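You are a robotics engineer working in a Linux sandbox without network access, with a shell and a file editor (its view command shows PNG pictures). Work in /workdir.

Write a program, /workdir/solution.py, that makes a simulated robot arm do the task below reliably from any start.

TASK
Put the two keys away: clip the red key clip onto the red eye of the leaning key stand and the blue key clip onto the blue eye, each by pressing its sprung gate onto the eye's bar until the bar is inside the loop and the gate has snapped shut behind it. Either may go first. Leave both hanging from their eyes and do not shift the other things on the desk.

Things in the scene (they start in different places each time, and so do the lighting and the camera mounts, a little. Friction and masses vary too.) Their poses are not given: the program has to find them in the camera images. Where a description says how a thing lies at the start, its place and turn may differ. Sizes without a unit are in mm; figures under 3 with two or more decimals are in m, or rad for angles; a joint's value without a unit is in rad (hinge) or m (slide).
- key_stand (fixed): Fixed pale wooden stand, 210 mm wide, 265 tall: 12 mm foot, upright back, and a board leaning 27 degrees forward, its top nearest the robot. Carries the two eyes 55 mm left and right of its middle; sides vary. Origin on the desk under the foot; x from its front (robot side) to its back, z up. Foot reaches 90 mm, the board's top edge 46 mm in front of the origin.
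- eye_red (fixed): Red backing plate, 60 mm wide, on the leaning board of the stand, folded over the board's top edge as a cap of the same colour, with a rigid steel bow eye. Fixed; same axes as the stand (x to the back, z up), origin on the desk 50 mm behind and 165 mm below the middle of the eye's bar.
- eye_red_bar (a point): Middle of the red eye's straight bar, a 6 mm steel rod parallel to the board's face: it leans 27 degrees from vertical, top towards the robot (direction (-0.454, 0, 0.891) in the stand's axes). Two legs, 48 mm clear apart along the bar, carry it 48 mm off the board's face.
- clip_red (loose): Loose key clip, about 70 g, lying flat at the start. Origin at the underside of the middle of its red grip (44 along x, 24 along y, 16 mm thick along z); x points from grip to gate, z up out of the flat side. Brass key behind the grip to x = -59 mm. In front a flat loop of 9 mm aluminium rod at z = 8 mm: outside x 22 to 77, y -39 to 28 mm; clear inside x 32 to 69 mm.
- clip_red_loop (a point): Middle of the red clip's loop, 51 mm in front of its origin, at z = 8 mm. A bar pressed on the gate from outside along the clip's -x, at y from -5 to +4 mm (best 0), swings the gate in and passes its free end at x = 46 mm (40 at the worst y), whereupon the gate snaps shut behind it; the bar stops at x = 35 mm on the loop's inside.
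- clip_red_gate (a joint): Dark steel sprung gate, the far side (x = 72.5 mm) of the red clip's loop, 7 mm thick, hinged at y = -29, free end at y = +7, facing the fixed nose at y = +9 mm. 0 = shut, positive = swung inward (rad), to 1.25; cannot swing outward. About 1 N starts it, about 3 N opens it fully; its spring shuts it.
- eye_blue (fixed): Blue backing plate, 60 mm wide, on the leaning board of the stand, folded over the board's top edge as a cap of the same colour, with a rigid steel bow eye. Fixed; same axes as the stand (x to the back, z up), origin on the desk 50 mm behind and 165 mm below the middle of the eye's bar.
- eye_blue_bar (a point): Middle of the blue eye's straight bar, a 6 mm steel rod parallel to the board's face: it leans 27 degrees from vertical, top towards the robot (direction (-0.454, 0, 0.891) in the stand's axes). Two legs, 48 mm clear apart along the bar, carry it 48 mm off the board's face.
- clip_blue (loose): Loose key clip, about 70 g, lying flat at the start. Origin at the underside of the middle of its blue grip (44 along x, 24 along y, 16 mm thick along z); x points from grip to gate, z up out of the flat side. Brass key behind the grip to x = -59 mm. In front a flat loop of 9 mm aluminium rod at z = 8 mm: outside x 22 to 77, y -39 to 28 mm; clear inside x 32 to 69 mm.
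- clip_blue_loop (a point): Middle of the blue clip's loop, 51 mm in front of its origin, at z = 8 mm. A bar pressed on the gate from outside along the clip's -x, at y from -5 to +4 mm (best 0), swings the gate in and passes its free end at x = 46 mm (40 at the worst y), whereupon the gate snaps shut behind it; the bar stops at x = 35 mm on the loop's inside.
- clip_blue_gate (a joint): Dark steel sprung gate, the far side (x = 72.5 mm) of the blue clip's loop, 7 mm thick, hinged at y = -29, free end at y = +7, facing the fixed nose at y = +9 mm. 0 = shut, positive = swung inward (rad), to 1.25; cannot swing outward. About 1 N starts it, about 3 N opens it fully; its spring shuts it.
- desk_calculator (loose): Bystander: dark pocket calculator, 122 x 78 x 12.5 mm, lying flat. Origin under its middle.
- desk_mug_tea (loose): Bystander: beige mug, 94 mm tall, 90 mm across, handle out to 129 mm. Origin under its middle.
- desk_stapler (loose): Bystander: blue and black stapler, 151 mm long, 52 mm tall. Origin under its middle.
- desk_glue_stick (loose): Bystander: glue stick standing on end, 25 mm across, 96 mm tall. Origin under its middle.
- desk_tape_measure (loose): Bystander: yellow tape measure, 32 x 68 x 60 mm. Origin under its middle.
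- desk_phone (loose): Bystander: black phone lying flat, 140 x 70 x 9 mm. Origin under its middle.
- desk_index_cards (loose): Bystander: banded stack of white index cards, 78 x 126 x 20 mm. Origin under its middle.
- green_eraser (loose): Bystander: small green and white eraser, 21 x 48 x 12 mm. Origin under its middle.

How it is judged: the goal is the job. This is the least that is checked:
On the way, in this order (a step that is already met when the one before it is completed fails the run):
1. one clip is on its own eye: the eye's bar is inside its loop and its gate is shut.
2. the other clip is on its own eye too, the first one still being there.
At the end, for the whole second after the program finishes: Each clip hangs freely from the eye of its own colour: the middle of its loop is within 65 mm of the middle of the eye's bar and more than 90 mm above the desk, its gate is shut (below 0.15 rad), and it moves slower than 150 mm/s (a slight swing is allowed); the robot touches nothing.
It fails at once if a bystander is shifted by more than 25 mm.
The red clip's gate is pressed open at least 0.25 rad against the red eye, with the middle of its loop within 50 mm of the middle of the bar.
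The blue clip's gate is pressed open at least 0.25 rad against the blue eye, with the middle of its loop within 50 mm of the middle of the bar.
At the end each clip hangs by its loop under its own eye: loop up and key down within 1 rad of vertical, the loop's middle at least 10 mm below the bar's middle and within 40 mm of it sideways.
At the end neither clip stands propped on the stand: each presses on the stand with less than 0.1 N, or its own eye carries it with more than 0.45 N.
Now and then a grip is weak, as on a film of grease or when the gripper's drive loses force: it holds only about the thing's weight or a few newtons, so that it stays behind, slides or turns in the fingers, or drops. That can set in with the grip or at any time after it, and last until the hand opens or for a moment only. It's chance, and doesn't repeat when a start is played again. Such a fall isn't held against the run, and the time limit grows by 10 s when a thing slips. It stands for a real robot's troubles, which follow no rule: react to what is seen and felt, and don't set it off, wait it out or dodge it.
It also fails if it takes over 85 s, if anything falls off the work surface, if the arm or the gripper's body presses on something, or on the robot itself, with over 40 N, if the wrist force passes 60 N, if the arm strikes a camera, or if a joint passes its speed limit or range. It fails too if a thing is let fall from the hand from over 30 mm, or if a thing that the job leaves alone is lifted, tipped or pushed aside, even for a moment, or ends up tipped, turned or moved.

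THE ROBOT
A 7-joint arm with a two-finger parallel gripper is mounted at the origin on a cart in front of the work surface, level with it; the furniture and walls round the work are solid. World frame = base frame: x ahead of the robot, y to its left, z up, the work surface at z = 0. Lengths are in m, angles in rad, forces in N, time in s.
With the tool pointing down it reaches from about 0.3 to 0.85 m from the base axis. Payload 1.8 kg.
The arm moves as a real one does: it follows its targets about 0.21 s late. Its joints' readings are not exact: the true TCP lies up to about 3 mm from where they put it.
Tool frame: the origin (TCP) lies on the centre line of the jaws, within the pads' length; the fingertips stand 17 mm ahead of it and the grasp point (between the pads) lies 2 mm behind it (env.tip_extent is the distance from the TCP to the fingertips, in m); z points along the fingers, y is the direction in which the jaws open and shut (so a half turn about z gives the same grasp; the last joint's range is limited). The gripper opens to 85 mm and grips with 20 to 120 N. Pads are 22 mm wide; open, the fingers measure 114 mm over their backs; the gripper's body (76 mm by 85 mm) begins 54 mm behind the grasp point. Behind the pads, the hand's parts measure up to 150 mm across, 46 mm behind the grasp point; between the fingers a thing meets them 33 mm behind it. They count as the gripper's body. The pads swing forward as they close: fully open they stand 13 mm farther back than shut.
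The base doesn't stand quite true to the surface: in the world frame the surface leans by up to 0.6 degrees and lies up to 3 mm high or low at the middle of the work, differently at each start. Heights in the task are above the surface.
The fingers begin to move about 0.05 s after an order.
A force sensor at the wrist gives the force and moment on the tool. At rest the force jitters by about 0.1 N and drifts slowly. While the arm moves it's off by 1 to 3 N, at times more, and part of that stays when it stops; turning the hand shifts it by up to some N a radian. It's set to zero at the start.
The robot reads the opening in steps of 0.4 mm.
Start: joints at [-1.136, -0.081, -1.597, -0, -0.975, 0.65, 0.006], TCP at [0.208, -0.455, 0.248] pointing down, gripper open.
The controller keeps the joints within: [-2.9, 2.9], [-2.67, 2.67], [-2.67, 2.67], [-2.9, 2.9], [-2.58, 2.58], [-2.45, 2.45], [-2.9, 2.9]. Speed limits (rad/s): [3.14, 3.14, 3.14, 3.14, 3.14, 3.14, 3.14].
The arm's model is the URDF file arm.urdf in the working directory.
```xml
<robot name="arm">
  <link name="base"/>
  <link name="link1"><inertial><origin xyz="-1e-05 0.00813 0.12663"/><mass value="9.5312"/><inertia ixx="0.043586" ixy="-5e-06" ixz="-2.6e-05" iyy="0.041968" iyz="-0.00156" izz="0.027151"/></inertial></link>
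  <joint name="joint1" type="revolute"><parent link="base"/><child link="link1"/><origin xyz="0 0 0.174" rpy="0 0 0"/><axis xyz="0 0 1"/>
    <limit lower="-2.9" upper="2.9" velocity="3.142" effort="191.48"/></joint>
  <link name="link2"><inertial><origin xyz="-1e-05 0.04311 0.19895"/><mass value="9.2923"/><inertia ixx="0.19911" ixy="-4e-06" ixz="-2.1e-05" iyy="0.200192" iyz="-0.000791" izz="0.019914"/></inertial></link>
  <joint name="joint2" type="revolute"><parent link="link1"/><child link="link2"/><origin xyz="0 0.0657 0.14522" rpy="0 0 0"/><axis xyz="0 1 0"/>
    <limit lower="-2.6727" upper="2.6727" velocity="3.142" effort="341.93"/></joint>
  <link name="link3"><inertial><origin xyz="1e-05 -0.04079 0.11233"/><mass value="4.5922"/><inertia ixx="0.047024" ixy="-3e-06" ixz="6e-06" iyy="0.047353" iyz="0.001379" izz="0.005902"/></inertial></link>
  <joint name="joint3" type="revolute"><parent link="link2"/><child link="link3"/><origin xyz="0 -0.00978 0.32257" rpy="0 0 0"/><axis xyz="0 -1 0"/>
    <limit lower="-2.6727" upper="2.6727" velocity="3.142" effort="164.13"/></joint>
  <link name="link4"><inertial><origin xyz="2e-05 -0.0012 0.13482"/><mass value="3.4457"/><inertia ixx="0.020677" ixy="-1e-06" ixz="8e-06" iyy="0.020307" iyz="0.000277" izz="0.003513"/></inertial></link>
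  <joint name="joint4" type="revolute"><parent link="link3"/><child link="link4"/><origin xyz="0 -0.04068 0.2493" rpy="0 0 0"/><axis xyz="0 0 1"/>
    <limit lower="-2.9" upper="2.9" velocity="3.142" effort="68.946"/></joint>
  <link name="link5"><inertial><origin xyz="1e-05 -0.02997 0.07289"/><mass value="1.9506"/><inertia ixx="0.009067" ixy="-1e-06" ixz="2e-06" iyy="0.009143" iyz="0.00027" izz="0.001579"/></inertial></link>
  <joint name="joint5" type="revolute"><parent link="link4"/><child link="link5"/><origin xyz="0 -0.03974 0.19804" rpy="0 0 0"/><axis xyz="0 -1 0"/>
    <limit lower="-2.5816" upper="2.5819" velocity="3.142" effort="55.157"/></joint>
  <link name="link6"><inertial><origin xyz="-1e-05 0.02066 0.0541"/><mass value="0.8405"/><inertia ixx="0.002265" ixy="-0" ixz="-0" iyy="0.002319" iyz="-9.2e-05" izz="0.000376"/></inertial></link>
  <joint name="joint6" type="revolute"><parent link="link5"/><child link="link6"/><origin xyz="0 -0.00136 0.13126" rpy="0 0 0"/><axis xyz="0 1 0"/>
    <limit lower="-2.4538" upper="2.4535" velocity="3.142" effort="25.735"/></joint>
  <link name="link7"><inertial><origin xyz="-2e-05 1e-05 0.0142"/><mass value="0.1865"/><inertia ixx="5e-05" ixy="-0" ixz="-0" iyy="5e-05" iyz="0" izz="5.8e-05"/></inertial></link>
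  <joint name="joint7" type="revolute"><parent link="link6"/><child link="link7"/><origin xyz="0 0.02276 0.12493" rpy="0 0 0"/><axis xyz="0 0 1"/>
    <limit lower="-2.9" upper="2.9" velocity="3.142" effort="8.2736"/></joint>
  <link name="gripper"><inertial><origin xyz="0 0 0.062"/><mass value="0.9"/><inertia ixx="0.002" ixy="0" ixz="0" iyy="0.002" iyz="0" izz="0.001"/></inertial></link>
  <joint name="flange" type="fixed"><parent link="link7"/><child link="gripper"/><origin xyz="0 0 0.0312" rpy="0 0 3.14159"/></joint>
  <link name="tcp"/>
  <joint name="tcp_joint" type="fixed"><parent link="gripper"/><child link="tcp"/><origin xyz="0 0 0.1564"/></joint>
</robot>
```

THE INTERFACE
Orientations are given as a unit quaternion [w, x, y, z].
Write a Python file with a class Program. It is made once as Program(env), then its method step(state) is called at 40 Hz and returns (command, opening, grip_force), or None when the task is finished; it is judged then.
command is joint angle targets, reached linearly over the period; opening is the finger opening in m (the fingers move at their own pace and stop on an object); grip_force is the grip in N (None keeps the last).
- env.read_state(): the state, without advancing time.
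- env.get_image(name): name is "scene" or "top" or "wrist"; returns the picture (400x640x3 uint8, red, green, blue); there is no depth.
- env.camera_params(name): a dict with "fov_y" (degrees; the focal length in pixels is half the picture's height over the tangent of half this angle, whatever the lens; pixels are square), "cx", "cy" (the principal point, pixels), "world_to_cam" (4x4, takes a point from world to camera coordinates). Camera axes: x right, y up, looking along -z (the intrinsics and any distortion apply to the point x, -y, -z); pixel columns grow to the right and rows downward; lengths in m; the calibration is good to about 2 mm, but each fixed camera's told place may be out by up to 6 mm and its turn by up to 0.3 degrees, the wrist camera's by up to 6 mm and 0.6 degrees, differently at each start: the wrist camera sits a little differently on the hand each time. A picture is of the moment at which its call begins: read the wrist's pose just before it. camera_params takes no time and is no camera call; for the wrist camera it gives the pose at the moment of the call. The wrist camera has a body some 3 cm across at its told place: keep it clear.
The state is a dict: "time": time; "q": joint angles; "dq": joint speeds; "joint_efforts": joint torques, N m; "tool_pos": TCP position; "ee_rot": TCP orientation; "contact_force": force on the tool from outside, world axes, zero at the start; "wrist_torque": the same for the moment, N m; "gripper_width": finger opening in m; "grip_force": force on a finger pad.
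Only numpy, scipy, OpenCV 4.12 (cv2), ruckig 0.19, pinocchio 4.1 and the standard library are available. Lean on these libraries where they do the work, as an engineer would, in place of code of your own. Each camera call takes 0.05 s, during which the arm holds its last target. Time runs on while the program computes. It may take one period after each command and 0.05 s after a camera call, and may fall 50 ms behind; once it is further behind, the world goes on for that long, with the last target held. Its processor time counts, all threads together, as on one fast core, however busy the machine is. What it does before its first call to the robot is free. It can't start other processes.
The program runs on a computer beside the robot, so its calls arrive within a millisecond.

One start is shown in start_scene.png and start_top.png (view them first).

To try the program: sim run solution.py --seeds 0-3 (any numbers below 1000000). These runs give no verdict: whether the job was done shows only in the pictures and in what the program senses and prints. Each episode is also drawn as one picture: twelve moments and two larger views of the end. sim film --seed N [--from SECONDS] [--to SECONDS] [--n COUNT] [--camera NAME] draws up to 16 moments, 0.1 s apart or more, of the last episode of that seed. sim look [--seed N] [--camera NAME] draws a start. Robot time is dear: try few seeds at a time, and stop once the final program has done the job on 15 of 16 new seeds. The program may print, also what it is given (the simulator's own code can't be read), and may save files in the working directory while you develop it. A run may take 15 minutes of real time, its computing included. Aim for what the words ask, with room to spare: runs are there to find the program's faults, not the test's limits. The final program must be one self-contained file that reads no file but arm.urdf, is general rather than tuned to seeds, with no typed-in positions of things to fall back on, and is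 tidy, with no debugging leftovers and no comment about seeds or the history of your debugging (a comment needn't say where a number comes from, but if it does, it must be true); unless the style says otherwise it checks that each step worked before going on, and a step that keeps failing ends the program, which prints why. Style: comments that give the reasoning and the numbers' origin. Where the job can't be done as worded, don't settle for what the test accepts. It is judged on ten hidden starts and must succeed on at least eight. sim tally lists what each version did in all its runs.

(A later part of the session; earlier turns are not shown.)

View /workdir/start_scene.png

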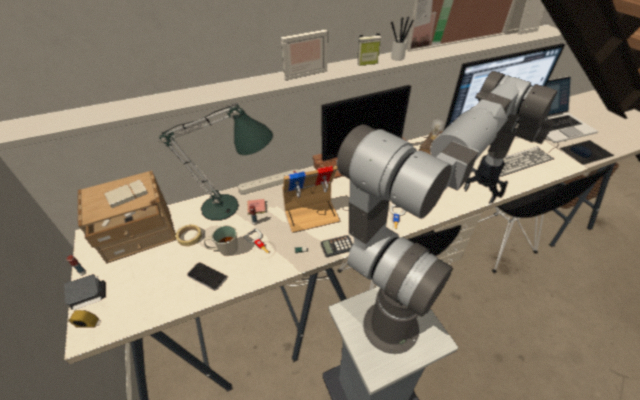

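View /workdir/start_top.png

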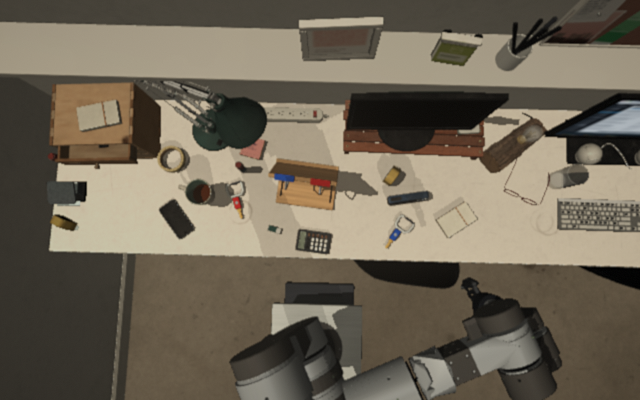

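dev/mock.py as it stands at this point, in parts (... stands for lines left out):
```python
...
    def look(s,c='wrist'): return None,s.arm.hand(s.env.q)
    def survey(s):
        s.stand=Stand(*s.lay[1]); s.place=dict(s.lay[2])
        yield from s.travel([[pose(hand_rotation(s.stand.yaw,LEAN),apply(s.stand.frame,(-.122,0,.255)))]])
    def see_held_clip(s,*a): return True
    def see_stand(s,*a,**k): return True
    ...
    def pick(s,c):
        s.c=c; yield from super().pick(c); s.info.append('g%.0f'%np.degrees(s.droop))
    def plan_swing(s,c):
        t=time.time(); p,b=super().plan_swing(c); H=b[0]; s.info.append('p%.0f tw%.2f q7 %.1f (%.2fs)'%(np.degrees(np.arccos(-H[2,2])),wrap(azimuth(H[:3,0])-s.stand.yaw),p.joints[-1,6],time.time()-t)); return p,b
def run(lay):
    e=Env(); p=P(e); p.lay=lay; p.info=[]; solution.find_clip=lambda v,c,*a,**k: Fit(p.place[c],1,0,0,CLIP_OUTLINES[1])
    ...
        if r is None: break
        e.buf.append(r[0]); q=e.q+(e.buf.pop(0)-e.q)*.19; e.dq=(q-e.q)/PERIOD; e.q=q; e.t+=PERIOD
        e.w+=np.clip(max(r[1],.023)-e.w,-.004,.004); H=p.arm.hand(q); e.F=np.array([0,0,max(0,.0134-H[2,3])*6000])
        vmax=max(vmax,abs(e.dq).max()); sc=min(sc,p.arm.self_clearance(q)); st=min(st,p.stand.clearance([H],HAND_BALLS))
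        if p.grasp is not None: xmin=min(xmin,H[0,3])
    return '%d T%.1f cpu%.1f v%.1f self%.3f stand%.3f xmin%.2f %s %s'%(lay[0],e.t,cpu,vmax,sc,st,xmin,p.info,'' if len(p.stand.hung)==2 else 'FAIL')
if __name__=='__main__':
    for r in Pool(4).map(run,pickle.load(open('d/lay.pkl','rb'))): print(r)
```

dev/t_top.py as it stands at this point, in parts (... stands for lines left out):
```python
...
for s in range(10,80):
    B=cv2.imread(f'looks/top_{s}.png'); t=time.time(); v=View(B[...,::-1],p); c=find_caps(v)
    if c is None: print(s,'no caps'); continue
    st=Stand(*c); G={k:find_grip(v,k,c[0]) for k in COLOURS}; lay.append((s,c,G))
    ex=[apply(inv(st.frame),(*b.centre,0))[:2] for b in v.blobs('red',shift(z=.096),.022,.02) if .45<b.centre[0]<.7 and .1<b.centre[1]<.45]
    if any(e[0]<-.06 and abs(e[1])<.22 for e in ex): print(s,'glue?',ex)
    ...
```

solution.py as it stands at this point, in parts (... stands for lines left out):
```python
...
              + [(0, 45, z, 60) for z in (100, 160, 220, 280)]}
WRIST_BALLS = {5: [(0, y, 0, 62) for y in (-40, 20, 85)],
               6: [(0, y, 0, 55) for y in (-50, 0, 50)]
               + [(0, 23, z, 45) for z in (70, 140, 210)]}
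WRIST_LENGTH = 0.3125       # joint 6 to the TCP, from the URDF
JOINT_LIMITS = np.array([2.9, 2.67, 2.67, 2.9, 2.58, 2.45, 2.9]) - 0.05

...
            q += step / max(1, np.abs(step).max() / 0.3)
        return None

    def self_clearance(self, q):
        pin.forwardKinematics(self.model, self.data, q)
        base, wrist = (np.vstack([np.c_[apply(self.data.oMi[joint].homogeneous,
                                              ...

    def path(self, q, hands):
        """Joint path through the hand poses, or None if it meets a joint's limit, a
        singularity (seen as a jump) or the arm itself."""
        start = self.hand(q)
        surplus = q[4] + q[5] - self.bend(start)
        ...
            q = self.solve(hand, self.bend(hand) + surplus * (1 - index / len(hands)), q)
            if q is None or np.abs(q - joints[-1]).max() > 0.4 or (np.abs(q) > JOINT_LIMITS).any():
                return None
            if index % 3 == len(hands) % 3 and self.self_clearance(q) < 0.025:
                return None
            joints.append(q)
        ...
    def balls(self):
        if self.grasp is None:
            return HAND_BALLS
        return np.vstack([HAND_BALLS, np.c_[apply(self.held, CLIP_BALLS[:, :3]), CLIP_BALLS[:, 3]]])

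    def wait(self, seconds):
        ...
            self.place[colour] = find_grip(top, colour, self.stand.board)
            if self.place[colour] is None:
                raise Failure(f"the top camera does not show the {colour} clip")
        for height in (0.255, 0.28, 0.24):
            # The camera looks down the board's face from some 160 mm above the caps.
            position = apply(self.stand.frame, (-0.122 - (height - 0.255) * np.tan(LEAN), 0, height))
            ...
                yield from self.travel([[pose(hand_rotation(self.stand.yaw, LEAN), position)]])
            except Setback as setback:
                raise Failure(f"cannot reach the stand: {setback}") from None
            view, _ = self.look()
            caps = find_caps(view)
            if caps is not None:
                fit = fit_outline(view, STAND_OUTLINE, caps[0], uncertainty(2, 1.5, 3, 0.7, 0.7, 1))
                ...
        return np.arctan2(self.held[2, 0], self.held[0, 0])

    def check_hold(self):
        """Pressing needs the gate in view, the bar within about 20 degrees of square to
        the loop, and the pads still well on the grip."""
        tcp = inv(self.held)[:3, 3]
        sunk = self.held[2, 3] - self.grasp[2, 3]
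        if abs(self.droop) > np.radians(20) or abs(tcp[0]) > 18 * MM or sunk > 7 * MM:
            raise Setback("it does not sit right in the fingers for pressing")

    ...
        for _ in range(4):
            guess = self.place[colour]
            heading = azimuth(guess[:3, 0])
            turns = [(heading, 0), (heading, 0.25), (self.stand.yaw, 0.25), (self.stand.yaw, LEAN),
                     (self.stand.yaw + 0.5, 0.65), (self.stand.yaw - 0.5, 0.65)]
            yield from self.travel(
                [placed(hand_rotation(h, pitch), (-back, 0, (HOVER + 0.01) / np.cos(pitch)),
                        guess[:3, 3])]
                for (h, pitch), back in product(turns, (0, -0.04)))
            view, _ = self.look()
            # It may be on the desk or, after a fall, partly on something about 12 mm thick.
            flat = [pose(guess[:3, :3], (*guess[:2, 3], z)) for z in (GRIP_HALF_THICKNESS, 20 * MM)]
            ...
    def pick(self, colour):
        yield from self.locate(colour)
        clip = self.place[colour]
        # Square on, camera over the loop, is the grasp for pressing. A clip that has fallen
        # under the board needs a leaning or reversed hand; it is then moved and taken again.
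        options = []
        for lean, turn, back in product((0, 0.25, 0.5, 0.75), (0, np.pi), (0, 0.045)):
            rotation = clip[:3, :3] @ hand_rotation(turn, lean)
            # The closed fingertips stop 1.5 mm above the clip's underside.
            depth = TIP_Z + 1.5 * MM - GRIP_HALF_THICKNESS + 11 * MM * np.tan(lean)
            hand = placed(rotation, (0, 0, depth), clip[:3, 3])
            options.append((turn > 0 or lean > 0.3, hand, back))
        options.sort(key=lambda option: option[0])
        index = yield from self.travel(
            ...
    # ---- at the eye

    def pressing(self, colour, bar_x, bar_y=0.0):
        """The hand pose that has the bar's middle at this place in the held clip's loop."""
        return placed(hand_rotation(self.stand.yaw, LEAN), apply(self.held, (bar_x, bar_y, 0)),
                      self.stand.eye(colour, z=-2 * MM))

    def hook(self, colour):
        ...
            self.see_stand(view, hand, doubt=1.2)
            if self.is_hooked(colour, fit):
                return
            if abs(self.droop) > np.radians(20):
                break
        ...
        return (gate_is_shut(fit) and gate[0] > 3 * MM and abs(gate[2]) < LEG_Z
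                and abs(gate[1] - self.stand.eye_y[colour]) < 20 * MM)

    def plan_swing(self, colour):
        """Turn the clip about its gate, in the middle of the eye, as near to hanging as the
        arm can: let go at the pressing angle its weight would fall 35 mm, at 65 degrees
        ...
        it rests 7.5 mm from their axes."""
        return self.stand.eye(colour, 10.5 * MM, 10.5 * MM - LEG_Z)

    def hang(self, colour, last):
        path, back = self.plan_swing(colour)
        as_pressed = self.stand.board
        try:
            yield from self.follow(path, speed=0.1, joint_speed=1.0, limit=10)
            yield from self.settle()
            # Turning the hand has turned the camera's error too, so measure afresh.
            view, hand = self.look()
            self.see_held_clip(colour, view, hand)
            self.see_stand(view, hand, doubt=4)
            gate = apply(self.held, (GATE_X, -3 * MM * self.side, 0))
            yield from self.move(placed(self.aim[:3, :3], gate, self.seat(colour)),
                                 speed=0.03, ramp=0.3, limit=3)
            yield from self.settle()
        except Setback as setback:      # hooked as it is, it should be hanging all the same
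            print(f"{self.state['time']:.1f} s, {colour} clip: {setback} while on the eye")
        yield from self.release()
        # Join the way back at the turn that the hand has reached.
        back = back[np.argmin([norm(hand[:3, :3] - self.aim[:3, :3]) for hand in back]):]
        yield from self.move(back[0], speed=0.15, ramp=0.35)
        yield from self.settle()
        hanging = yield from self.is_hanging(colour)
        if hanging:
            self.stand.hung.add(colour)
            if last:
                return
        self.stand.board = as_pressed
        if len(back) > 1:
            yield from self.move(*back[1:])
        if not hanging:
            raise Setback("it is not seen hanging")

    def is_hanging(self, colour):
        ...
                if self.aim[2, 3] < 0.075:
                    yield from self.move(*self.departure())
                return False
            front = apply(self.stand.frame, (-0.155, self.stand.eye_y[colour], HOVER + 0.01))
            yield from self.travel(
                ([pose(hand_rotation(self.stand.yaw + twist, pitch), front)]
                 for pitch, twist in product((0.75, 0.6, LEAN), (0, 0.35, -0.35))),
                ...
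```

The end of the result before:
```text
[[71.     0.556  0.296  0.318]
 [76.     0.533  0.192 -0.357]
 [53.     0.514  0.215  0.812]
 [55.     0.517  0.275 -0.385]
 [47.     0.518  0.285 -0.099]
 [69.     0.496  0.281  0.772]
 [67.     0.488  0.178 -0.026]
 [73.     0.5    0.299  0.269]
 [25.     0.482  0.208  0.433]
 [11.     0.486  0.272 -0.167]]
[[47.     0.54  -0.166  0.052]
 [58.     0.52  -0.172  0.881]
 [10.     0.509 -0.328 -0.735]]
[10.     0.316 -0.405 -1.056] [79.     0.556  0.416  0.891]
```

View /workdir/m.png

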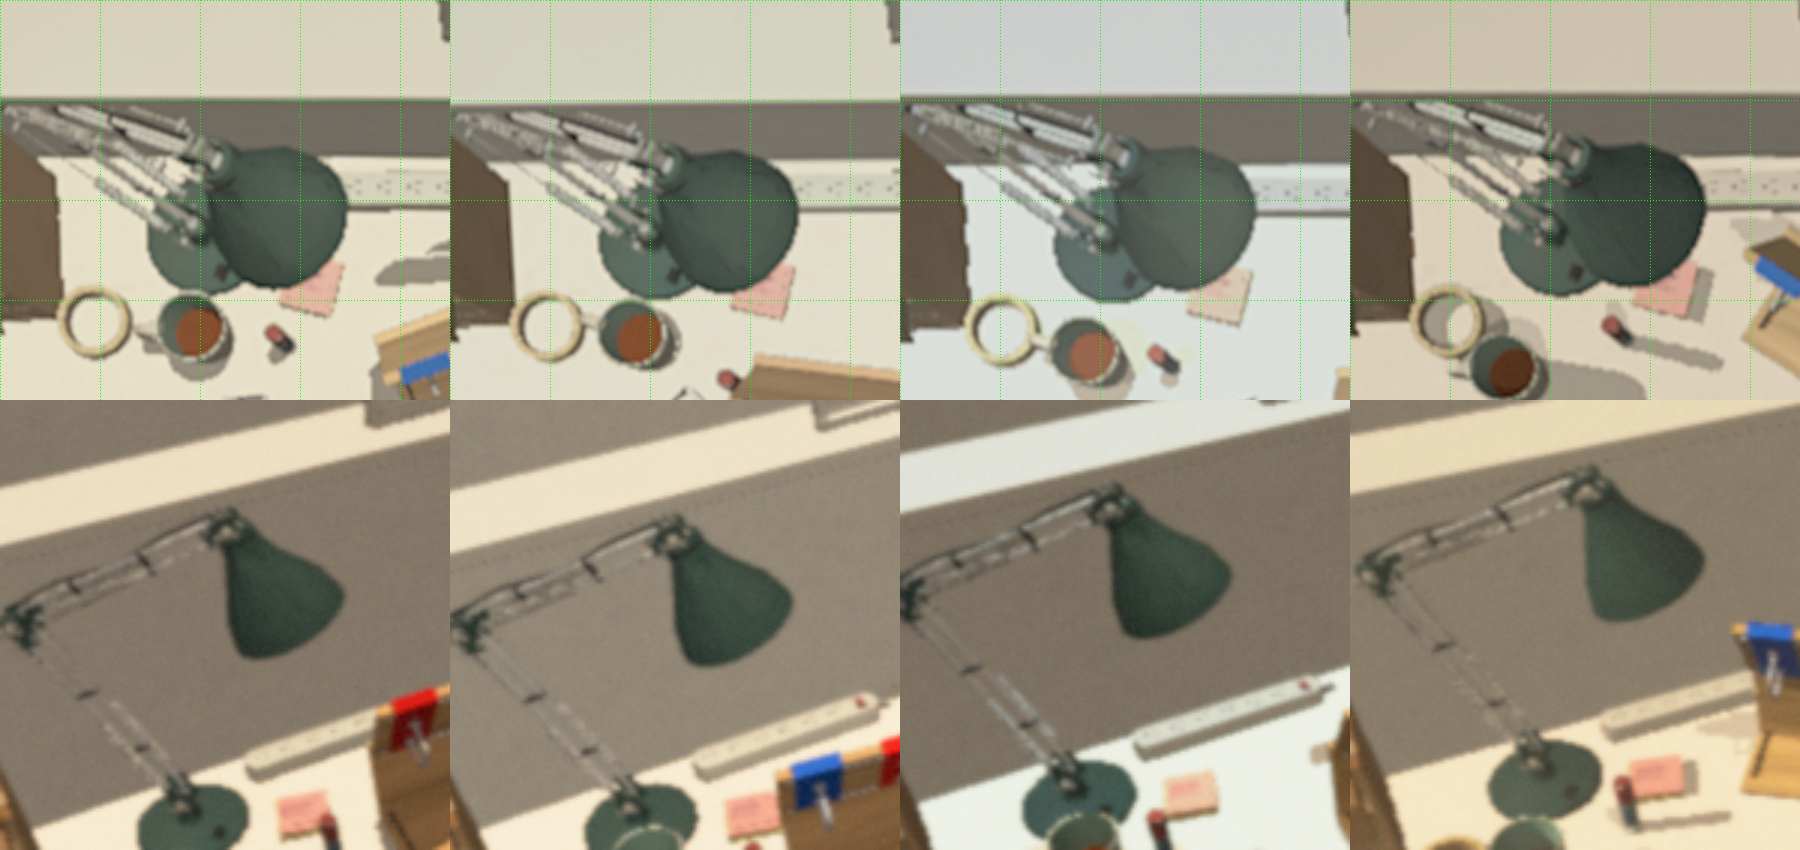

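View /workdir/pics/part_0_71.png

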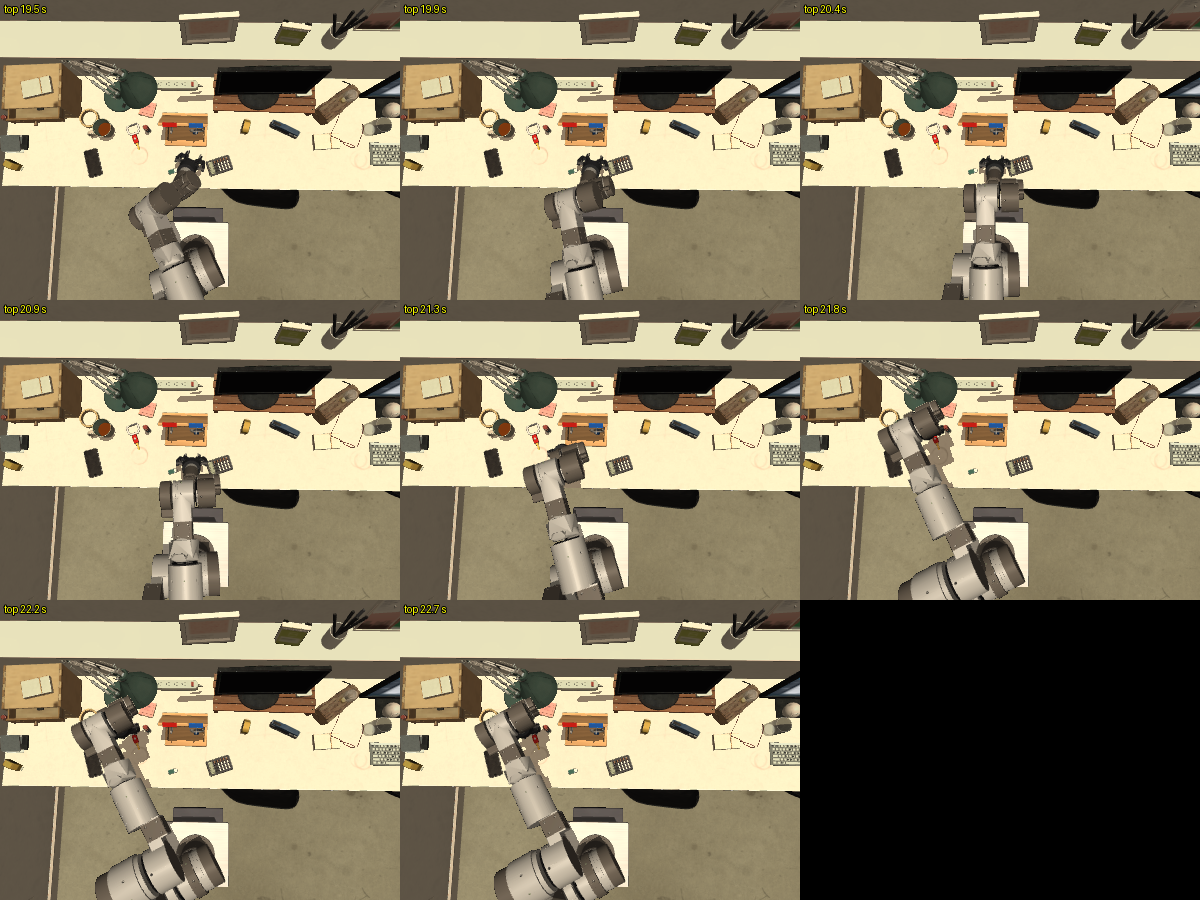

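```bash
cd /workdir; python3 - <<'E'
s=open('solution.py').read()
def rep(a,b,n=1):
    global s
    assert s.count(a)==n,(a,s.count(a)); s=s.replace(a,b)
def span(a,b,new):
    global s
    i=s.index(a); j=s.index(b,i); s=s[:i]+new+s[j:]
rep('''WRIST_LENGTH =''','''# The furniture at the back overhangs the desk; the nearest piece, the lamp's shade, from
# x = 0.61 and z = 0.32 by the start pictures. Up there the arm stays short of it.
OVERHANG_X, OVERHANG_Z = 0.595, 0.3
WRIST_LENGTH =''')
rep('''               + [(0, 23, z, 45) for z in (70, 140, 210)]}''','''               + [(0, 23, z, 45) for z in (70, 140, 210)],
               7: [(-71, 0, 63, 22)]}       # the camera''')
span('    def self_clearance','    def path(','''    def balls(self, group):
        return np.vstack([carried(self.data.oMi[joint].homogeneous, MM * np.array(balls))
                          for joint, balls in group.items()])

    def is_clear(self, q):
        """The wrist is 25 mm off the shoulder, and short of the overhanging furniture."""
        pin.forwardKinematics(self.model, self.data, q)
        base, wrist = self.balls(BASE_BALLS), self.balls(WRIST_BALLS)
        gaps = norm(base[:, None, :3] - wrist[:, :3], axis=2) - base[:, 3:] - wrist[:, 3]
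        x, _, z, radius = wrist.T
        return gaps.min() > 0.025 and not ((x + radius > OVERHANG_X) & (z + radius > OVERHANG_Z)).any()

''')
rep("and self.self_clearance(q) < 0.025:","and not self.is_clear(q):")
rep("singularity (seen as a jump) or the arm itself.","singularity (seen as a jump), the furniture or the arm itself.")
rep('''def wrap(''','''def carried(matrix, balls):
    """Balls, as rows of (x, y, z, radius), moved by a pose."""
    return np.c_[apply(matrix, balls[:, :3]), balls[:, 3]]


def wrap(''')
rep("np.c_[apply(self.held, CLIP_BALLS[:, :3]), CLIP_BALLS[:, 3]]","carried(self.held, CLIP_BALLS)")
span("        for height in (0.255, 0.28, 0.24):","            view, _ = self.look()\n            caps","""        for attempt in range(3):
            # The camera looks down the board's face from 160 mm above the caps, or from
            # higher up if the furniture requires it or the last picture would not do.
            options = ([pose(hand_rotation(self.stand.yaw, LEAN),
                             apply(self.stand.board, (-23 * MM, 0, 113 * MM + higher)))]
                       for higher in 25 * MM * np.arange(attempt, 7))
            try:
                yield from self.travel(options)
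            except Setback as setback:
                raise Failure(f"cannot reach the stand: {setback}") from None
""")
rep("turns = [(heading, 0), (heading, 0.25), (self","turns = [(heading, 0), (heading, 0.12), (heading, 0.25), (self")
rep("""(self.stand.yaw, 0.25), (self.stand.yaw, LEAN),
                     (self""","""
                     (self.stand.yaw, 0.25), (self.stand.yaw, LEAN),
                     (self""")
s=s.replace("(heading, 0.25), \n","(heading, 0.25),\n")
rep("""        # Square on, camera over the loop, is the grasp for pressing. A clip that has fallen
        # under the board needs a leaning or reversed hand; it is then moved and taken again.
""","""        # For pressing, the camera must be over the loop and the hand square to it, or leaning
        # a little to clear the furniture. A clip that has fallen under the board may need
        # more lean or a reversed hand; it is then moved and taken again.
""")
rep("product((0, 0.25, 0.5, 0.75), (0, np.pi), (0, 0.045))","product((0, 0.1, 0.2, 0.3, 0.5, 0.75), (0, np.pi), (0, 0.045))")
rep("turn > 0 or lean > 0.3,","turn > 0 or lean > MAX_DROOP,")
rep("np.radians(20)","MAX_DROOP",2)
rep("TRIES = 5","MAX_DROOP = 0.4             # a clip turned this far in the fingers still passes between the legs\nTRIES = 5")
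rep("""the bar within about 20 degrees of square to
        the loop, and""","""the bar nearly square to the loop,
        and""")
rep('''        """The hand pose that has the bar's middle at this place in the held clip's loop."""
        return placed(hand_rotation(self.stand.yaw, LEAN), apply(self.held, (bar_x, bar_y, 0)),
                      self.stand.eye(colour, z=-2 * MM))''','''        """The hand pose that has the bar at this place in the held clip's loop. A drooping
        clip meets the bar higher up, so that its gate still ends between the legs."""
        return placed(hand_rotation(self.stand.yaw, LEAN), apply(self.held, (bar_x, bar_y, 0)),
                      self.stand.eye(colour, z=20 * MM * np.sin(self.droop)))''')
span("    def plan_swing","    def seat(",'''    @property
    def hanging_point(self):
        """The place on the gate above the loop's middle, in the hand frame."""
        return apply(self.held, (GATE_X, -3 * MM * self.side, 0))

    def about_gate(self, colour, turns):
        """Hand poses with these rotations that keep the gate well inside the eye."""
        hands = [placed(turn, self.hanging_point, self.stand.eye(colour, 19 * MM, -5 * MM))
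                 for turn in turns]
        return between(self.aim, hands[0]) + hands[1:]

    def plan_swing(self, colour):
        """The hand's rotations that turn the clip about its gate, as near to hanging as the
        arm can: let go at the pressing angle its weight would fall some 35 mm, at 65 degrees
        only 6. Pointing the hand straight out from the base would fold the wrist into the
        shoulder, so the hand also twists aside."""
        skew = wrap(self.stand.yaw - azimuth(self.stand.eye(colour)))
        least = np.clip(0.6 - abs(skew), 0, 0.6)
        twists = np.copysign(1, skew) * np.array([least, (least + 0.65) / 2, 0.65, -0.65])
        # A drooping clip needs more pitch, but a hand past 70 degrees would sweep low over the desk.
        pitches = np.radians((65, 60, 55, 50, 45)) + np.clip(self.droop, 0, np.radians(5))
        for pitch, twist in product(pitches, twists):
            turns = [hand_rotation(self.stand.yaw + twist * np.sin(np.pi / 2 * min(1, 1.5 * f)),
                                   LEAN + f * (pitch - LEAN)) for f in np.linspace(0, 1, 36)]
            swing = self.about_gate(colour, turns)
            lowered = placed(turns[-1], self.hanging_point, self.seat(colour))
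            hands = swing + through(swing[-1], lowered, *self.way_back(colour, lowered, turns))
            if self.stand.clearance(hands, HAND_BALLS) > 3 * MM and self.arm.path(self.target, hands):
                return turns
        raise Failure("the arm cannot turn the clip down to hang it")

    def way_back(self, colour, hand, turns):
        """The empty hand draws off the clip, then undoes the turns it has made."""
        clear, front = (hand @ shift(z=-30 * MM))[:3, 3], self.in_front_of(colour)
        return [pose(turn, position)
                for turn, position in zip(turns[::-1], np.linspace(clear, front, len(turns)))]

    def in_front_of(self, colour):
        return apply(self.stand.frame, (-0.155, self.stand.eye_y[colour], HOVER + 0.01))

''')
span("    def hang(self","        hanging = yield","""    def hang(self, colour, last):
        turns = self.plan_swing(colour)
        as_pressed = self.stand.board

        def reached():
            return int(np.argmin([norm(turn - self.aim[:3, :3]) for turn in turns]))

        try:
            # A clip that turns in the fingers brings its gate against the eye. The force
            # stops the swing, which goes on about the gate's new place.
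            for _ in range(4):
                path = self.arm.path(self.target, self.about_gate(colour, turns[reached():]))
                done = path is None or (
                    yield from self.follow(path, speed=0.1, joint_speed=1.0, limit=5))
                yield from self.settle()
                view, hand = self.look()
                self.see_held_clip(colour, view, hand)
                if done:
                    break
            # Turning the hand has turned the camera's error too, so measure afresh.
            self.see_stand(view, hand, doubt=4)
            yield from self.move(placed(self.aim[:3, :3], self.hanging_point, self.seat(colour)),
                                 speed=0.03, ramp=0.3, limit=3)
            yield from self.settle()
        except Setback as setback:      # hooked as it is, it should be hanging all the same
            print(f"{self.state['time']:.1f} s, {colour} clip: {setback} while on the eye")
        yield from self.release()
        back = self.way_back(colour, self.aim, turns[:reached() + 1])
        yield from self.move(back[0], speed=0.15, ramp=0.35)
        yield from self.settle()
""")
rep("            front = apply(self.stand.frame, (-0.155, self.stand.eye_y[colour], HOVER + 0.01))\n","            front = self.in_front_of(colour)\n")
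open('solution.py','w').write(s)

m=open('dev/mock.py').read()
m=m.replace("""p,b=super().plan_swing(c); H=b[0]; s.info.append('p%.0f tw%.2f q7 %.1f (%.2fs)'%(np.degrees(np.arccos(-H[2,2])),wrap(azimuth(H[:3,0])-s.stand.yaw),p.joints[-1,6],time.time()-t)); return p,b""",
"""b=super().plan_swing(c); H=b[-1]; s.info.append('p%.0f tw%.2f'%(np.degrees(np.arccos(-H[2,2])),wrap(azimuth(H[:3,0])-s.stand.yaw))); return b""")
m=m.replace("""yield from s.travel([[pose(hand_rotation(s.stand.yaw,LEAN),apply(s.stand.frame,(-.122,0,.255)))]])""","""i=yield from s.travel([pose(hand_rotation(s.stand.yaw,LEAN),apply(s.stand.board,(-.023,0,.113+.025*k)))] for k in range(7)); s.info.append(i)""")
m=m.replace("sc=min(sc,p.arm.self_clearance(q)); ","""B=carried(H,p.balls)
        for k,(c,rad) in enumerate(lay[3]):
            g=np.hypot(np.maximum(0,norm(B[:,:2]-c,axis=1)-rad),np.maximum(0,B[:,2]-.096))-B[:,3]
            if g.min()<by[0]: by=(g.min(),rad,e.t,g.argmin())
        """).replace("vmax=0;","by=(1,0,0,0);vmax=0;").replace("self%.3f ","by%.3f r%.3f t%.1f b%d ").replace("vmax,sc,st","vmax,*by,st")
open('dev/mock.py','w').write(m)
t=open('dev/t_top.py').read()
t=t.replace("lay.append((s,c,G))","""
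    gl=[(b.centre,.0125) for b in v.blobs('red',shift(z=.096),.024,.02) if .45<b.centre[0]<.68 and .1<b.centre[1]<.45 and min(norm(apply(c[0],(0.05,y,.075))[:2]-b.centre) for y in (.055,-.055))>.03 and b.strength>.3 and norm(b.centre-G['red'][:2,3])>.04][:1]
    I=B.astype('f4')/v.white[::-1]; N,Lb,S_,cc=cv2.connectedComponentsWithStats(((I[...,2]>1.7*I[...,1])&(I[...,2]<.65)&(I[...,1]>1.25*I[...,0])).astype('u1'))
    mg=[(p_,.045) for p_,a in zip(v.on_plane(cc,shift(z=.07)),S_[:,4]) if 100<a<330 and .45<p_[0]<.68 and .25<p_[1]<.5][:1]
    if not(gl and mg): print(s,'glue',len(gl),'mug',len(mg))
    lay.append((s,c,G,gl+mg))""").replace("COLOURS}; \n","COLOURS}\n")
open('dev/t_top.py','w').write(t)
E
python3 dev/t_top.py | grep 'mug' | tr '\n' ';'; echo; OMP_NUM_THREADS=1 python3 dev/mock.py | grep -v '^Both' | sort -k5 | cut -c1-150
```

```text
10 glue 0 mug 0;13 glue 0 mug 0;19 glue 0 mug 0;21 glue 0 mug 0;25 glue 0 mug 0;30 glue 1 mug 0;35 glue 1 mug 0;42 glue 0 mug 1;54 glue 0 mug 1;58 glue 1 mug 0;59 glue 0 mug 0;60 glue 1 mug 0;63 glue 0 mug 1;68 glue 0 mug 0;69 glue 1 mug 0;70 glue 1 mug 0;71 glue 0 mug 0;72 glue 0 mug 0;79 glue 0 mug 0;
55 T32.0 cpu0.0 v1.4 by-0.008 r0.013 t5.9 b13 stand0.021 xmin0.41 [0, 'g6', 'p70 tw-0.46', 'g0', 'p65 tw-0.27'] 
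29 T32.4 cpu0.0 v1.4 by0.006 r0.013 t4.7 b9 stand0.023 xmin0.33 [0, 'g0', 'p65 tw-0.27', 'g0', 'p65 tw-0.06'] 
65 T31.3 cpu0.0 v1.4 by0.013 r0.045 t23.5 b23 stand0.013 xmin0.41 [0, 'g0', 'p65 tw-0.57', 'g0', 'p65 tw-0.36'] 
20 T32.4 cpu0.2 v1.4 by0.013 r0.045 t24.4 b21 stand0.011 xmin0.39 [0, 'g0', 'p65 tw-0.59', 'g0', 'p65 tw-0.38'] 
73 T30.1 cpu0.2 v1.4 by0.016 r0.045 t22.2 b23 stand0.029 xmin0.36 [0, 'g0', 'p65 tw0.14', 'g0', 'p65 tw0.00'] 
24 T31.7 cpu0.1 v1.4 by0.016 r0.045 t7.8 b23 stand0.021 xmin0.37 [0, 'g0', 'p65 tw-0.41', 'g0', 'p65 tw-0.20'] 
11 T31.0 cpu0.1 v1.4 by0.019 r0.013 t22.5 b23 stand0.018 xmin0.35 [0, 'g0', 'p65 tw-0.51', 'g0', 'p65 tw0.48'] 
47 T30.3 cpu0.1 v1.4 by0.019 r0.045 t21.3 b13 stand0.025 xmin0.45 [0, 'g6', 'p70 tw-0.25', 'g6', 'p70 tw-0.08'] 
54 T32.1 cpu0.0 v1.4 by0.020 r0.045 t24.5 b21 stand0.022 xmin0.34 [0, 'g0', 'p65 tw-0.39', 'g0', 'p65 tw-0.17'] 
18 T30.8 cpu0.1 v1.4 by0.022 r0.045 t23.5 b21 stand0.029 xmin0.32 [0, 'g0', 'p65 tw-0.19', 'g0', 'p65 tw0.00'] 
66 T33.5 cpu0.0 v1.4 by0.022 r0.045 t24.7 b23 stand0.018 xmin0.38 [0, 'g0', 'p65 tw-0.51', 'g0', 'p65 tw0.49'] 
53 T32.1 cpu0.1 v1.4 by0.025 r0.013 t23.1 b22 stand0.014 xmin0.40 [0, 'g0', 'p65 tw-0.56', 'g6', 'p70 tw-0.35'] 
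26 T32.4 cpu0.0 v1.4 by0.025 r0.013 t23.5 b23 stand0.017 xmin0.35 [0, 'g0', 'p65 tw-0.54', 'g0', 'p65 tw0.43'] 
75 T31.1 cpu0.0 v1.4 by0.026 r0.013 t23.1 b21 stand0.023 xmin0.33 [0, 'g0', 'p65 tw0.37', 'g0', 'p65 tw0.16'] 
70 T33.8 cpu0.1 v1.4 by0.028 r0.013 t7.3 b23 stand0.018 xmin0.39 [0, 'g6', 'p70 tw0.57', 'g0', 'p65 tw0.36'] 
46 T73.3 cpu0.0 v1.4 by0.029 r0.045 t63.5 b23 stand0.017 xmin0.44 [0, 'g0', 'p65 tw-0.57', 'g0', 'g0', 'g0', 'g0', 'g0'] FAIL
43 T31.4 cpu0.0 v1.4 by0.032 r0.045 t8.0 b23 stand0.019 xmin0.43 [0, 'g0', 'p65 tw0.49', 'g0', 'p65 tw0.31'] 
16 T32.2 cpu0.2 v1.4 by0.033 r0.045 t23.6 b21 stand0.018 xmin0.36 [0, 'g0', 'p65 tw-0.53', 'g0', 'p65 tw0.45'] 
57 T32.3 cpu0.1 v1.4 by0.034 r0.045 t7.7 b23 stand0.017 xmin0.39 [0, 'g0', 'p65 tw-0.56', 'g0', 'p65 tw0.42'] 
76 T31.0 cpu0.0 v1.4 by0.036 r0.013 t21.7 b13 stand0.018 xmin0.40 [0, 'g0', 'p65 tw-0.50', 'g6', 'p70 tw-0.30'] 
37 T32.8 cpu0.0 v1.4 by0.037 r0.013 t7.9 b21 stand0.013 xmin0.32 [0, 'g0', 'p65 tw-0.57', 'g0', 'p65 tw-0.36'] 
42 T31.9 cpu0.2 v1.4 by0.039 r0.045 t7.7 b22 stand0.019 xmin0.34 [0, 'g0', 'p65 tw-0.46', 'g0', 'p65 tw-0.23'] 
69 T31.0 cpu0.0 v1.4 by0.041 r0.013 t23.0 b21 stand0.020 xmin0.38 [0, 'g0', 'p65 tw0.46', 'g0', 'p65 tw0.26'] 
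77 T32.5 cpu0.1 v1.4 by0.041 r0.013 t8.3 b21 stand0.014 xmin0.36 [0, 'g0', 'p65 tw-0.56', 'g0', 'p65 tw-0.34'] 
40 T30.1 cpu0.1 v1.4 by0.042 r0.013 t29.5 b13 stand0.030 xmin0.37 [0, 'g0', 'p65 tw-0.12', 'g0', 'p65 tw0.00'] 
41 T31.1 cpu0.1 v1.4 by0.043 r0.013 t30.5 b13 stand0.022 xmin0.40 [0, 'g0', 'p65 tw-0.39', 'g0', 'p65 tw-0.20'] 
62 T31.5 cpu0.1 v1.4 by0.047 r0.013 t30.1 b11 stand0.020 xmin0.39 [0, 'g0', 'p65 tw-0.45', 'g0', 'p65 tw-0.26'] 
28 T65.0 cpu0.0 v1.4 by0.048 r0.013 t35.9 b23 stand0.025 xmin0.36 [0, 'g0', 'p65 tw0.00', 'g0', 'g0', 'g0', 'g0', 'g0'] FAIL
17 T31.8 cpu0.1 v1.4 by0.052 r0.013 t24.3 b21 stand0.014 xmin0.41 [0, 'g0', 'p65 tw-0.56', 'g0', 'p65 tw-0.38'] 
50 T30.9 cpu0.0 v1.4 by0.053 r0.045 t23.0 b21 stand0.027 xmin0.35 [0, 'g0', 'p65 tw0.29', 'g0', 'p65 tw0.09'] 
45 T33.1 cpu0.1 v1.4 by0.055 r0.013 t4.3 b13 stand0.012 xmin0.38 [0, 'g0', 'p65 tw-0.58', 'g0', 'p65 tw-0.37'] 
44 T31.9 cpu0.0 v1.4 by0.055 r0.045 t5.0 b13 stand0.020 xmin0.35 [0, 'g0', 'p65 tw0.47', 'g0', 'p65 tw0.25'] 
27 T53.6 cpu0.0 v0.9 by0.056 r0.045 t51.2 b21 stand0.065 xmin0.44 [0, 'g0', 'g0', 'g0', 'g0', 'g0'] FAIL
15 T30.1 cpu0.1 v1.4 by0.057 r0.013 t21.0 b0 stand0.023 xmin0.36 [0, 'g0', 'p65 tw-0.34', 'g0', 'p65 tw-0.14'] 
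78 T30.4 cpu0.1 v1.4 by0.058 r0.045 t8.2 b23 stand0.026 xmin0.37 [0, 'g0', 'p65 tw0.30', 'g0', 'p65 tw0.10'] 
36 T31.8 cpu0.0 v1.4 by0.062 r0.013 t7.4 b23 stand0.017 xmin0.35 [0, 'g0', 'p65 tw-0.56', 'g0', 'p65 tw0.41'] 
51 T66.6 cpu0.0 v1.4 by0.063 r0.045 t47.0 b23 stand0.027 xmin0.42 [0, 'g0', 'p65 tw-0.24', 'g0', 'g0', 'g0', 'g0', 'g0'] FAIL
56 T31.9 cpu0.1 v1.4 by0.065 r0.045 t23.6 b23 stand0.016 xmin0.38 [0, 'g0', 'p65 tw0.59', 'g0', 'p65 tw0.40'] 
67 T31.6 cpu0.0 v1.4 by0.071 r0.013 t23.8 b23 stand0.017 xmin0.33 [0, 'g0', 'p65 tw0.54', 'g0', 'p65 tw-0.45'] 
60 T32.8 cpu0.1 v1.4 by0.072 r0.013 t7.2 b21 stand0.018 xmin0.35 [0, 'g6', 'p70 tw-0.59', 'g0', 'p65 tw0.40'] 
23 T69.3 cpu0.2 v1.4 by0.074 r0.045 t7.8 b23 stand0.032 xmin0.39 [0, 'g0', 'p65 tw0.00', 'g0', 'g0', 'g0', 'g0', 'g0'] FAIL
63 T32.2 cpu0.0 v1.4 by0.076 r0.045 t24.6 b23 stand0.016 xmin0.35 [0, 'g0', 'p65 tw-0.54', 'g0', 'p65 tw-0.32'] 
22 T32.0 cpu0.1 v1.4 by0.079 r0.045 t4.4 b13 stand0.018 xmin0.38 [0, 'g0', 'p65 tw0.51', 'g0', 'p65 tw-0.47'] 
33 T32.3 cpu0.0 v1.4 by0.080 r0.013 t31.6 b13 stand0.018 xmin0.34 [0, 'g0', 'p65 tw0.52', 'g0', 'p65 tw-0.46'] 
58 T30.2 cpu0.0 v1.4 by0.082 r0.013 t29.8 b13 stand0.032 xmin0.37 [0, 'g0', 'p65 tw0.00', 'g0', 'p65 tw0.00'] 
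14 T31.0 cpu0.0 v1.4 by0.083 r0.045 t23.0 b23 stand0.030 xmin0.32 [0, 'g0', 'p65 tw0.19', 'g0', 'p65 tw0.02'] 
34 T32.1 cpu0.0 v1.4 by0.084 r0.013 t24.6 b21 stand0.021 xmin0.36 [0, 'g0', 'p65 tw-0.42', 'g0', 'p65 tw-0.22'] 
61 T31.5 cpu0.1 v1.4 by0.085 r0.013 t21.9 b0 stand0.021 xmin0.39 [0, 'g0', 'p65 tw0.43', 'g0', 'p65 tw0.24'] 
39 T31.9 cpu0.0 v1.4 by0.085 r0.013 t31.0 b17 stand0.016 xmin0.37 [0, 'g0', 'p65 tw0.57', 'g0', 'p65 tw-0.43'] 
12 T32.0 cpu0.0 v1.4 by0.086 r0.013 t5.8 b0 stand0.019 xmin0.39 [0, 'g0', 'p65 tw-0.46', 'g0', 'p65 tw-0.26'] 
32 T33.1 cpu0.1 v1.4 by0.087 r0.045 t23.5 b0 stand0.014 xmin0.33 [0, 'g0', 'p65 tw-0.56', 'g0', 'p65 tw-0.34'] 
52 T32.1 cpu0.0 v1.4 by0.089 r0.013 t24.4 b23 stand0.017 xmin0.40 [0, 'g0', 'p65 tw0.56', 'g0', 'p65 tw-0.42'] 
30 T31.6 cpu0.0 v1.4 by0.094 r0.013 t4.4 b13 stand0.017 xmin0.42 [0, 'g0', 'p65 tw-0.53', 'g0', 'p65 tw-0.34'] 
74 T30.2 cpu0.1 v1.4 by0.095 r0.013 t23.1 b23 stand0.022 xmin0.40 [0, 'g0', 'p65 tw-0.37', 'g0', 'p65 tw-0.18'] 
48 T29.9 cpu0.0 v1.4 by0.105 r0.013 t22.7 b21 stand0.023 xmin0.35 [0, 'g0', 'p65 tw-0.36', 'g0', 'p65 tw-0.15'] 
49 T30.7 cpu0.0 v1.4 by0.107 r0.013 t5.6 b0 stand0.019 xmin0.39 [0, 'g0', 'p65 tw0.47', 'g0', 'p65 tw0.26'] 
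31 T32.4 cpu0.0 v1.4 by0.109 r0.013 t8.3 b23 stand0.016 xmin0.35 [0, 'g0', 'p65 tw0.60', 'g0', 'p65 tw-0.42'] 
38 T31.2 cpu0.1 v1.4 by0.111 r0.013 t14.4 b13 stand0.018 xmin0.32 [0, 'g0', 'p65 tw-0.50', 'g0', 'p65 tw0.49'] 
64 T32.0 cpu0.0 v1.4 by0.135 r0.013 t7.4 b23 stand0.017 xmin0.35 [0, 'g0', 'p65 tw0.56', 'g0', 'p65 tw-0.43'] 
35 T30.4 cpu0.0 v1.4 by0.168 r0.013 t22.6 b23 stand0.028 xmin0.35 [0, 'g0', 'p65 tw0.25', 'g0', 'p65 tw0.06'] 
13 T31.5 cpu0.1 v1.4 by1.000 r0.000 t0.0 b0 stand0.012 xmin0.39 [0, 'g0', 'p65 tw-0.58', 'g0', 'p65 tw-0.37'] 
71 T32.4 cpu0.3 v1.4 by1.000 r0.000 t0.0 b0 stand0.014 xmin0.45 [0, 'g0', 'p65 tw-0.56', 'g11', 'p70 tw-0.37'] 
25 T31.5 cpu0.1 v1.4 by1.000 r0.000 t0.0 b0 stand0.018 xmin0.35 [0, 'g0', 'p65 tw-0.50', 'g0', 'p65 tw-0.29'] 
68 T32.4 cpu0.0 v1.4 by1.000 r0.000 t0.0 b0 stand0.019 xmin0.34 [0, 'g0', 'p65 tw0.47', 'g0', 'p65 tw0.26'] 
59 T31.3 cpu0.0 v1.4 by1.000 r0.000 t0.0 b0 stand0.023 xmin0.39 [0, 'g0', 'p65 tw-0.35', 'g0', 'p65 tw-0.16'] 
19 T31.3 cpu0.1 v1.4 by1.000 r0.000 t0.0 b0 stand0.026 xmin0.40 [0, 'g0', 'p65 tw-0.27', 'g0', 'p65 tw-0.09'] 
10 T31.9 cpu0.2 v1.4 by1.000 r0.000 t0.0 b0 stand0.026 xmin0.43 [0, 'g6', 'p70 tw-0.33', 'g0', 'p65 tw-0.15'] 
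72 T30.5 cpu0.1 v1.4 by1.000 r0.000 t0.0 b0 stand0.029 xmin0.34 [0, 'g0', 'p65 tw-0.19', 'g0', 'p65 tw-0.03'] 
21 T30.5 cpu0.1 v1.4 by1.000 r0.000 t0.0 b0 stand0.032 xmin0.33 [0, 'g0', 'p65 tw0.00', 'g0', 'p65 tw0.00'] 
79 T31.6 cpu0.1 v1.4 by1.000 r0.000 t0.0 b0 stand0.032 xmin0.42 [0, 'g0', 'p65 tw-0.12', 'g0', 'p65 tw0.00'] 
Giving up at 65.0 s: the blue clip is not on its eye after 5 tries
Giving up at 69.3 s: the blue clip is not on its eye after 5 tries
Giving up at 53.6 s: the red clip is not on its eye after 5 tries
Giving up at 66.6 s: the red clip is not on its eye after 5 tries
Giving up at 73.3 s: the red clip is not on its eye after 5 tries
20.2 s, red clip: the arm cannot make the next move
23.5 s, blue clip: the arm cannot make the next move
23.9 s, blue clip: the arm cannot make the next move
23.9 s, red clip: the arm cannot make the next move
26.1 s, red clip: the arm cannot make the next move
31.0 s, red clip: the arm cannot make the next move
33.9 s, blue clip: the arm cannot make the next move
34.3 s, red clip: the arm cannot make the next move
34.7 s, blue clip: the arm cannot make the next move
37.6 s, red clip: the arm cannot make the next move
41.8 s, red clip: the arm cannot make the next move
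44.0 s, blue clip: the arm cannot make the next move
44.8 s, red clip: the arm cannot make the next move
45.9 s, blue clip: the arm cannot make the next move
49.2 s, red clip: the arm cannot make the next move
52.7 s, red clip: the arm cannot make the next move
54.0 s, blue clip: the arm cannot make the next move
55.2 s, red clip: the arm cannot make the next move
57.1 s, blue clip: the arm cannot make the next move
60.8 s, red clip: the arm cannot make the next move
64.0 s, blue clip: the arm cannot make the next move
65.6 s, red clip: the arm cannot make the next move
68.4 s, blue clip: the arm cannot make the next move
72.4 s, red clip: the arm cannot make the next move
9.4 s, red clip: the arm cannot make the next move
Traceback (most recent call last):
  File "/workdir/dev/t_top.py", line 23, in <module>
    A=np.array([[*Stand(*c).frame[:2,3],Stand(*c).yaw,*c[0][:2,3]] for s,c,G in lay]); print(A.min(0),A.max(0))
                                                                       ^^^^^
ValueError: too many values to unpack (expected 3)
```

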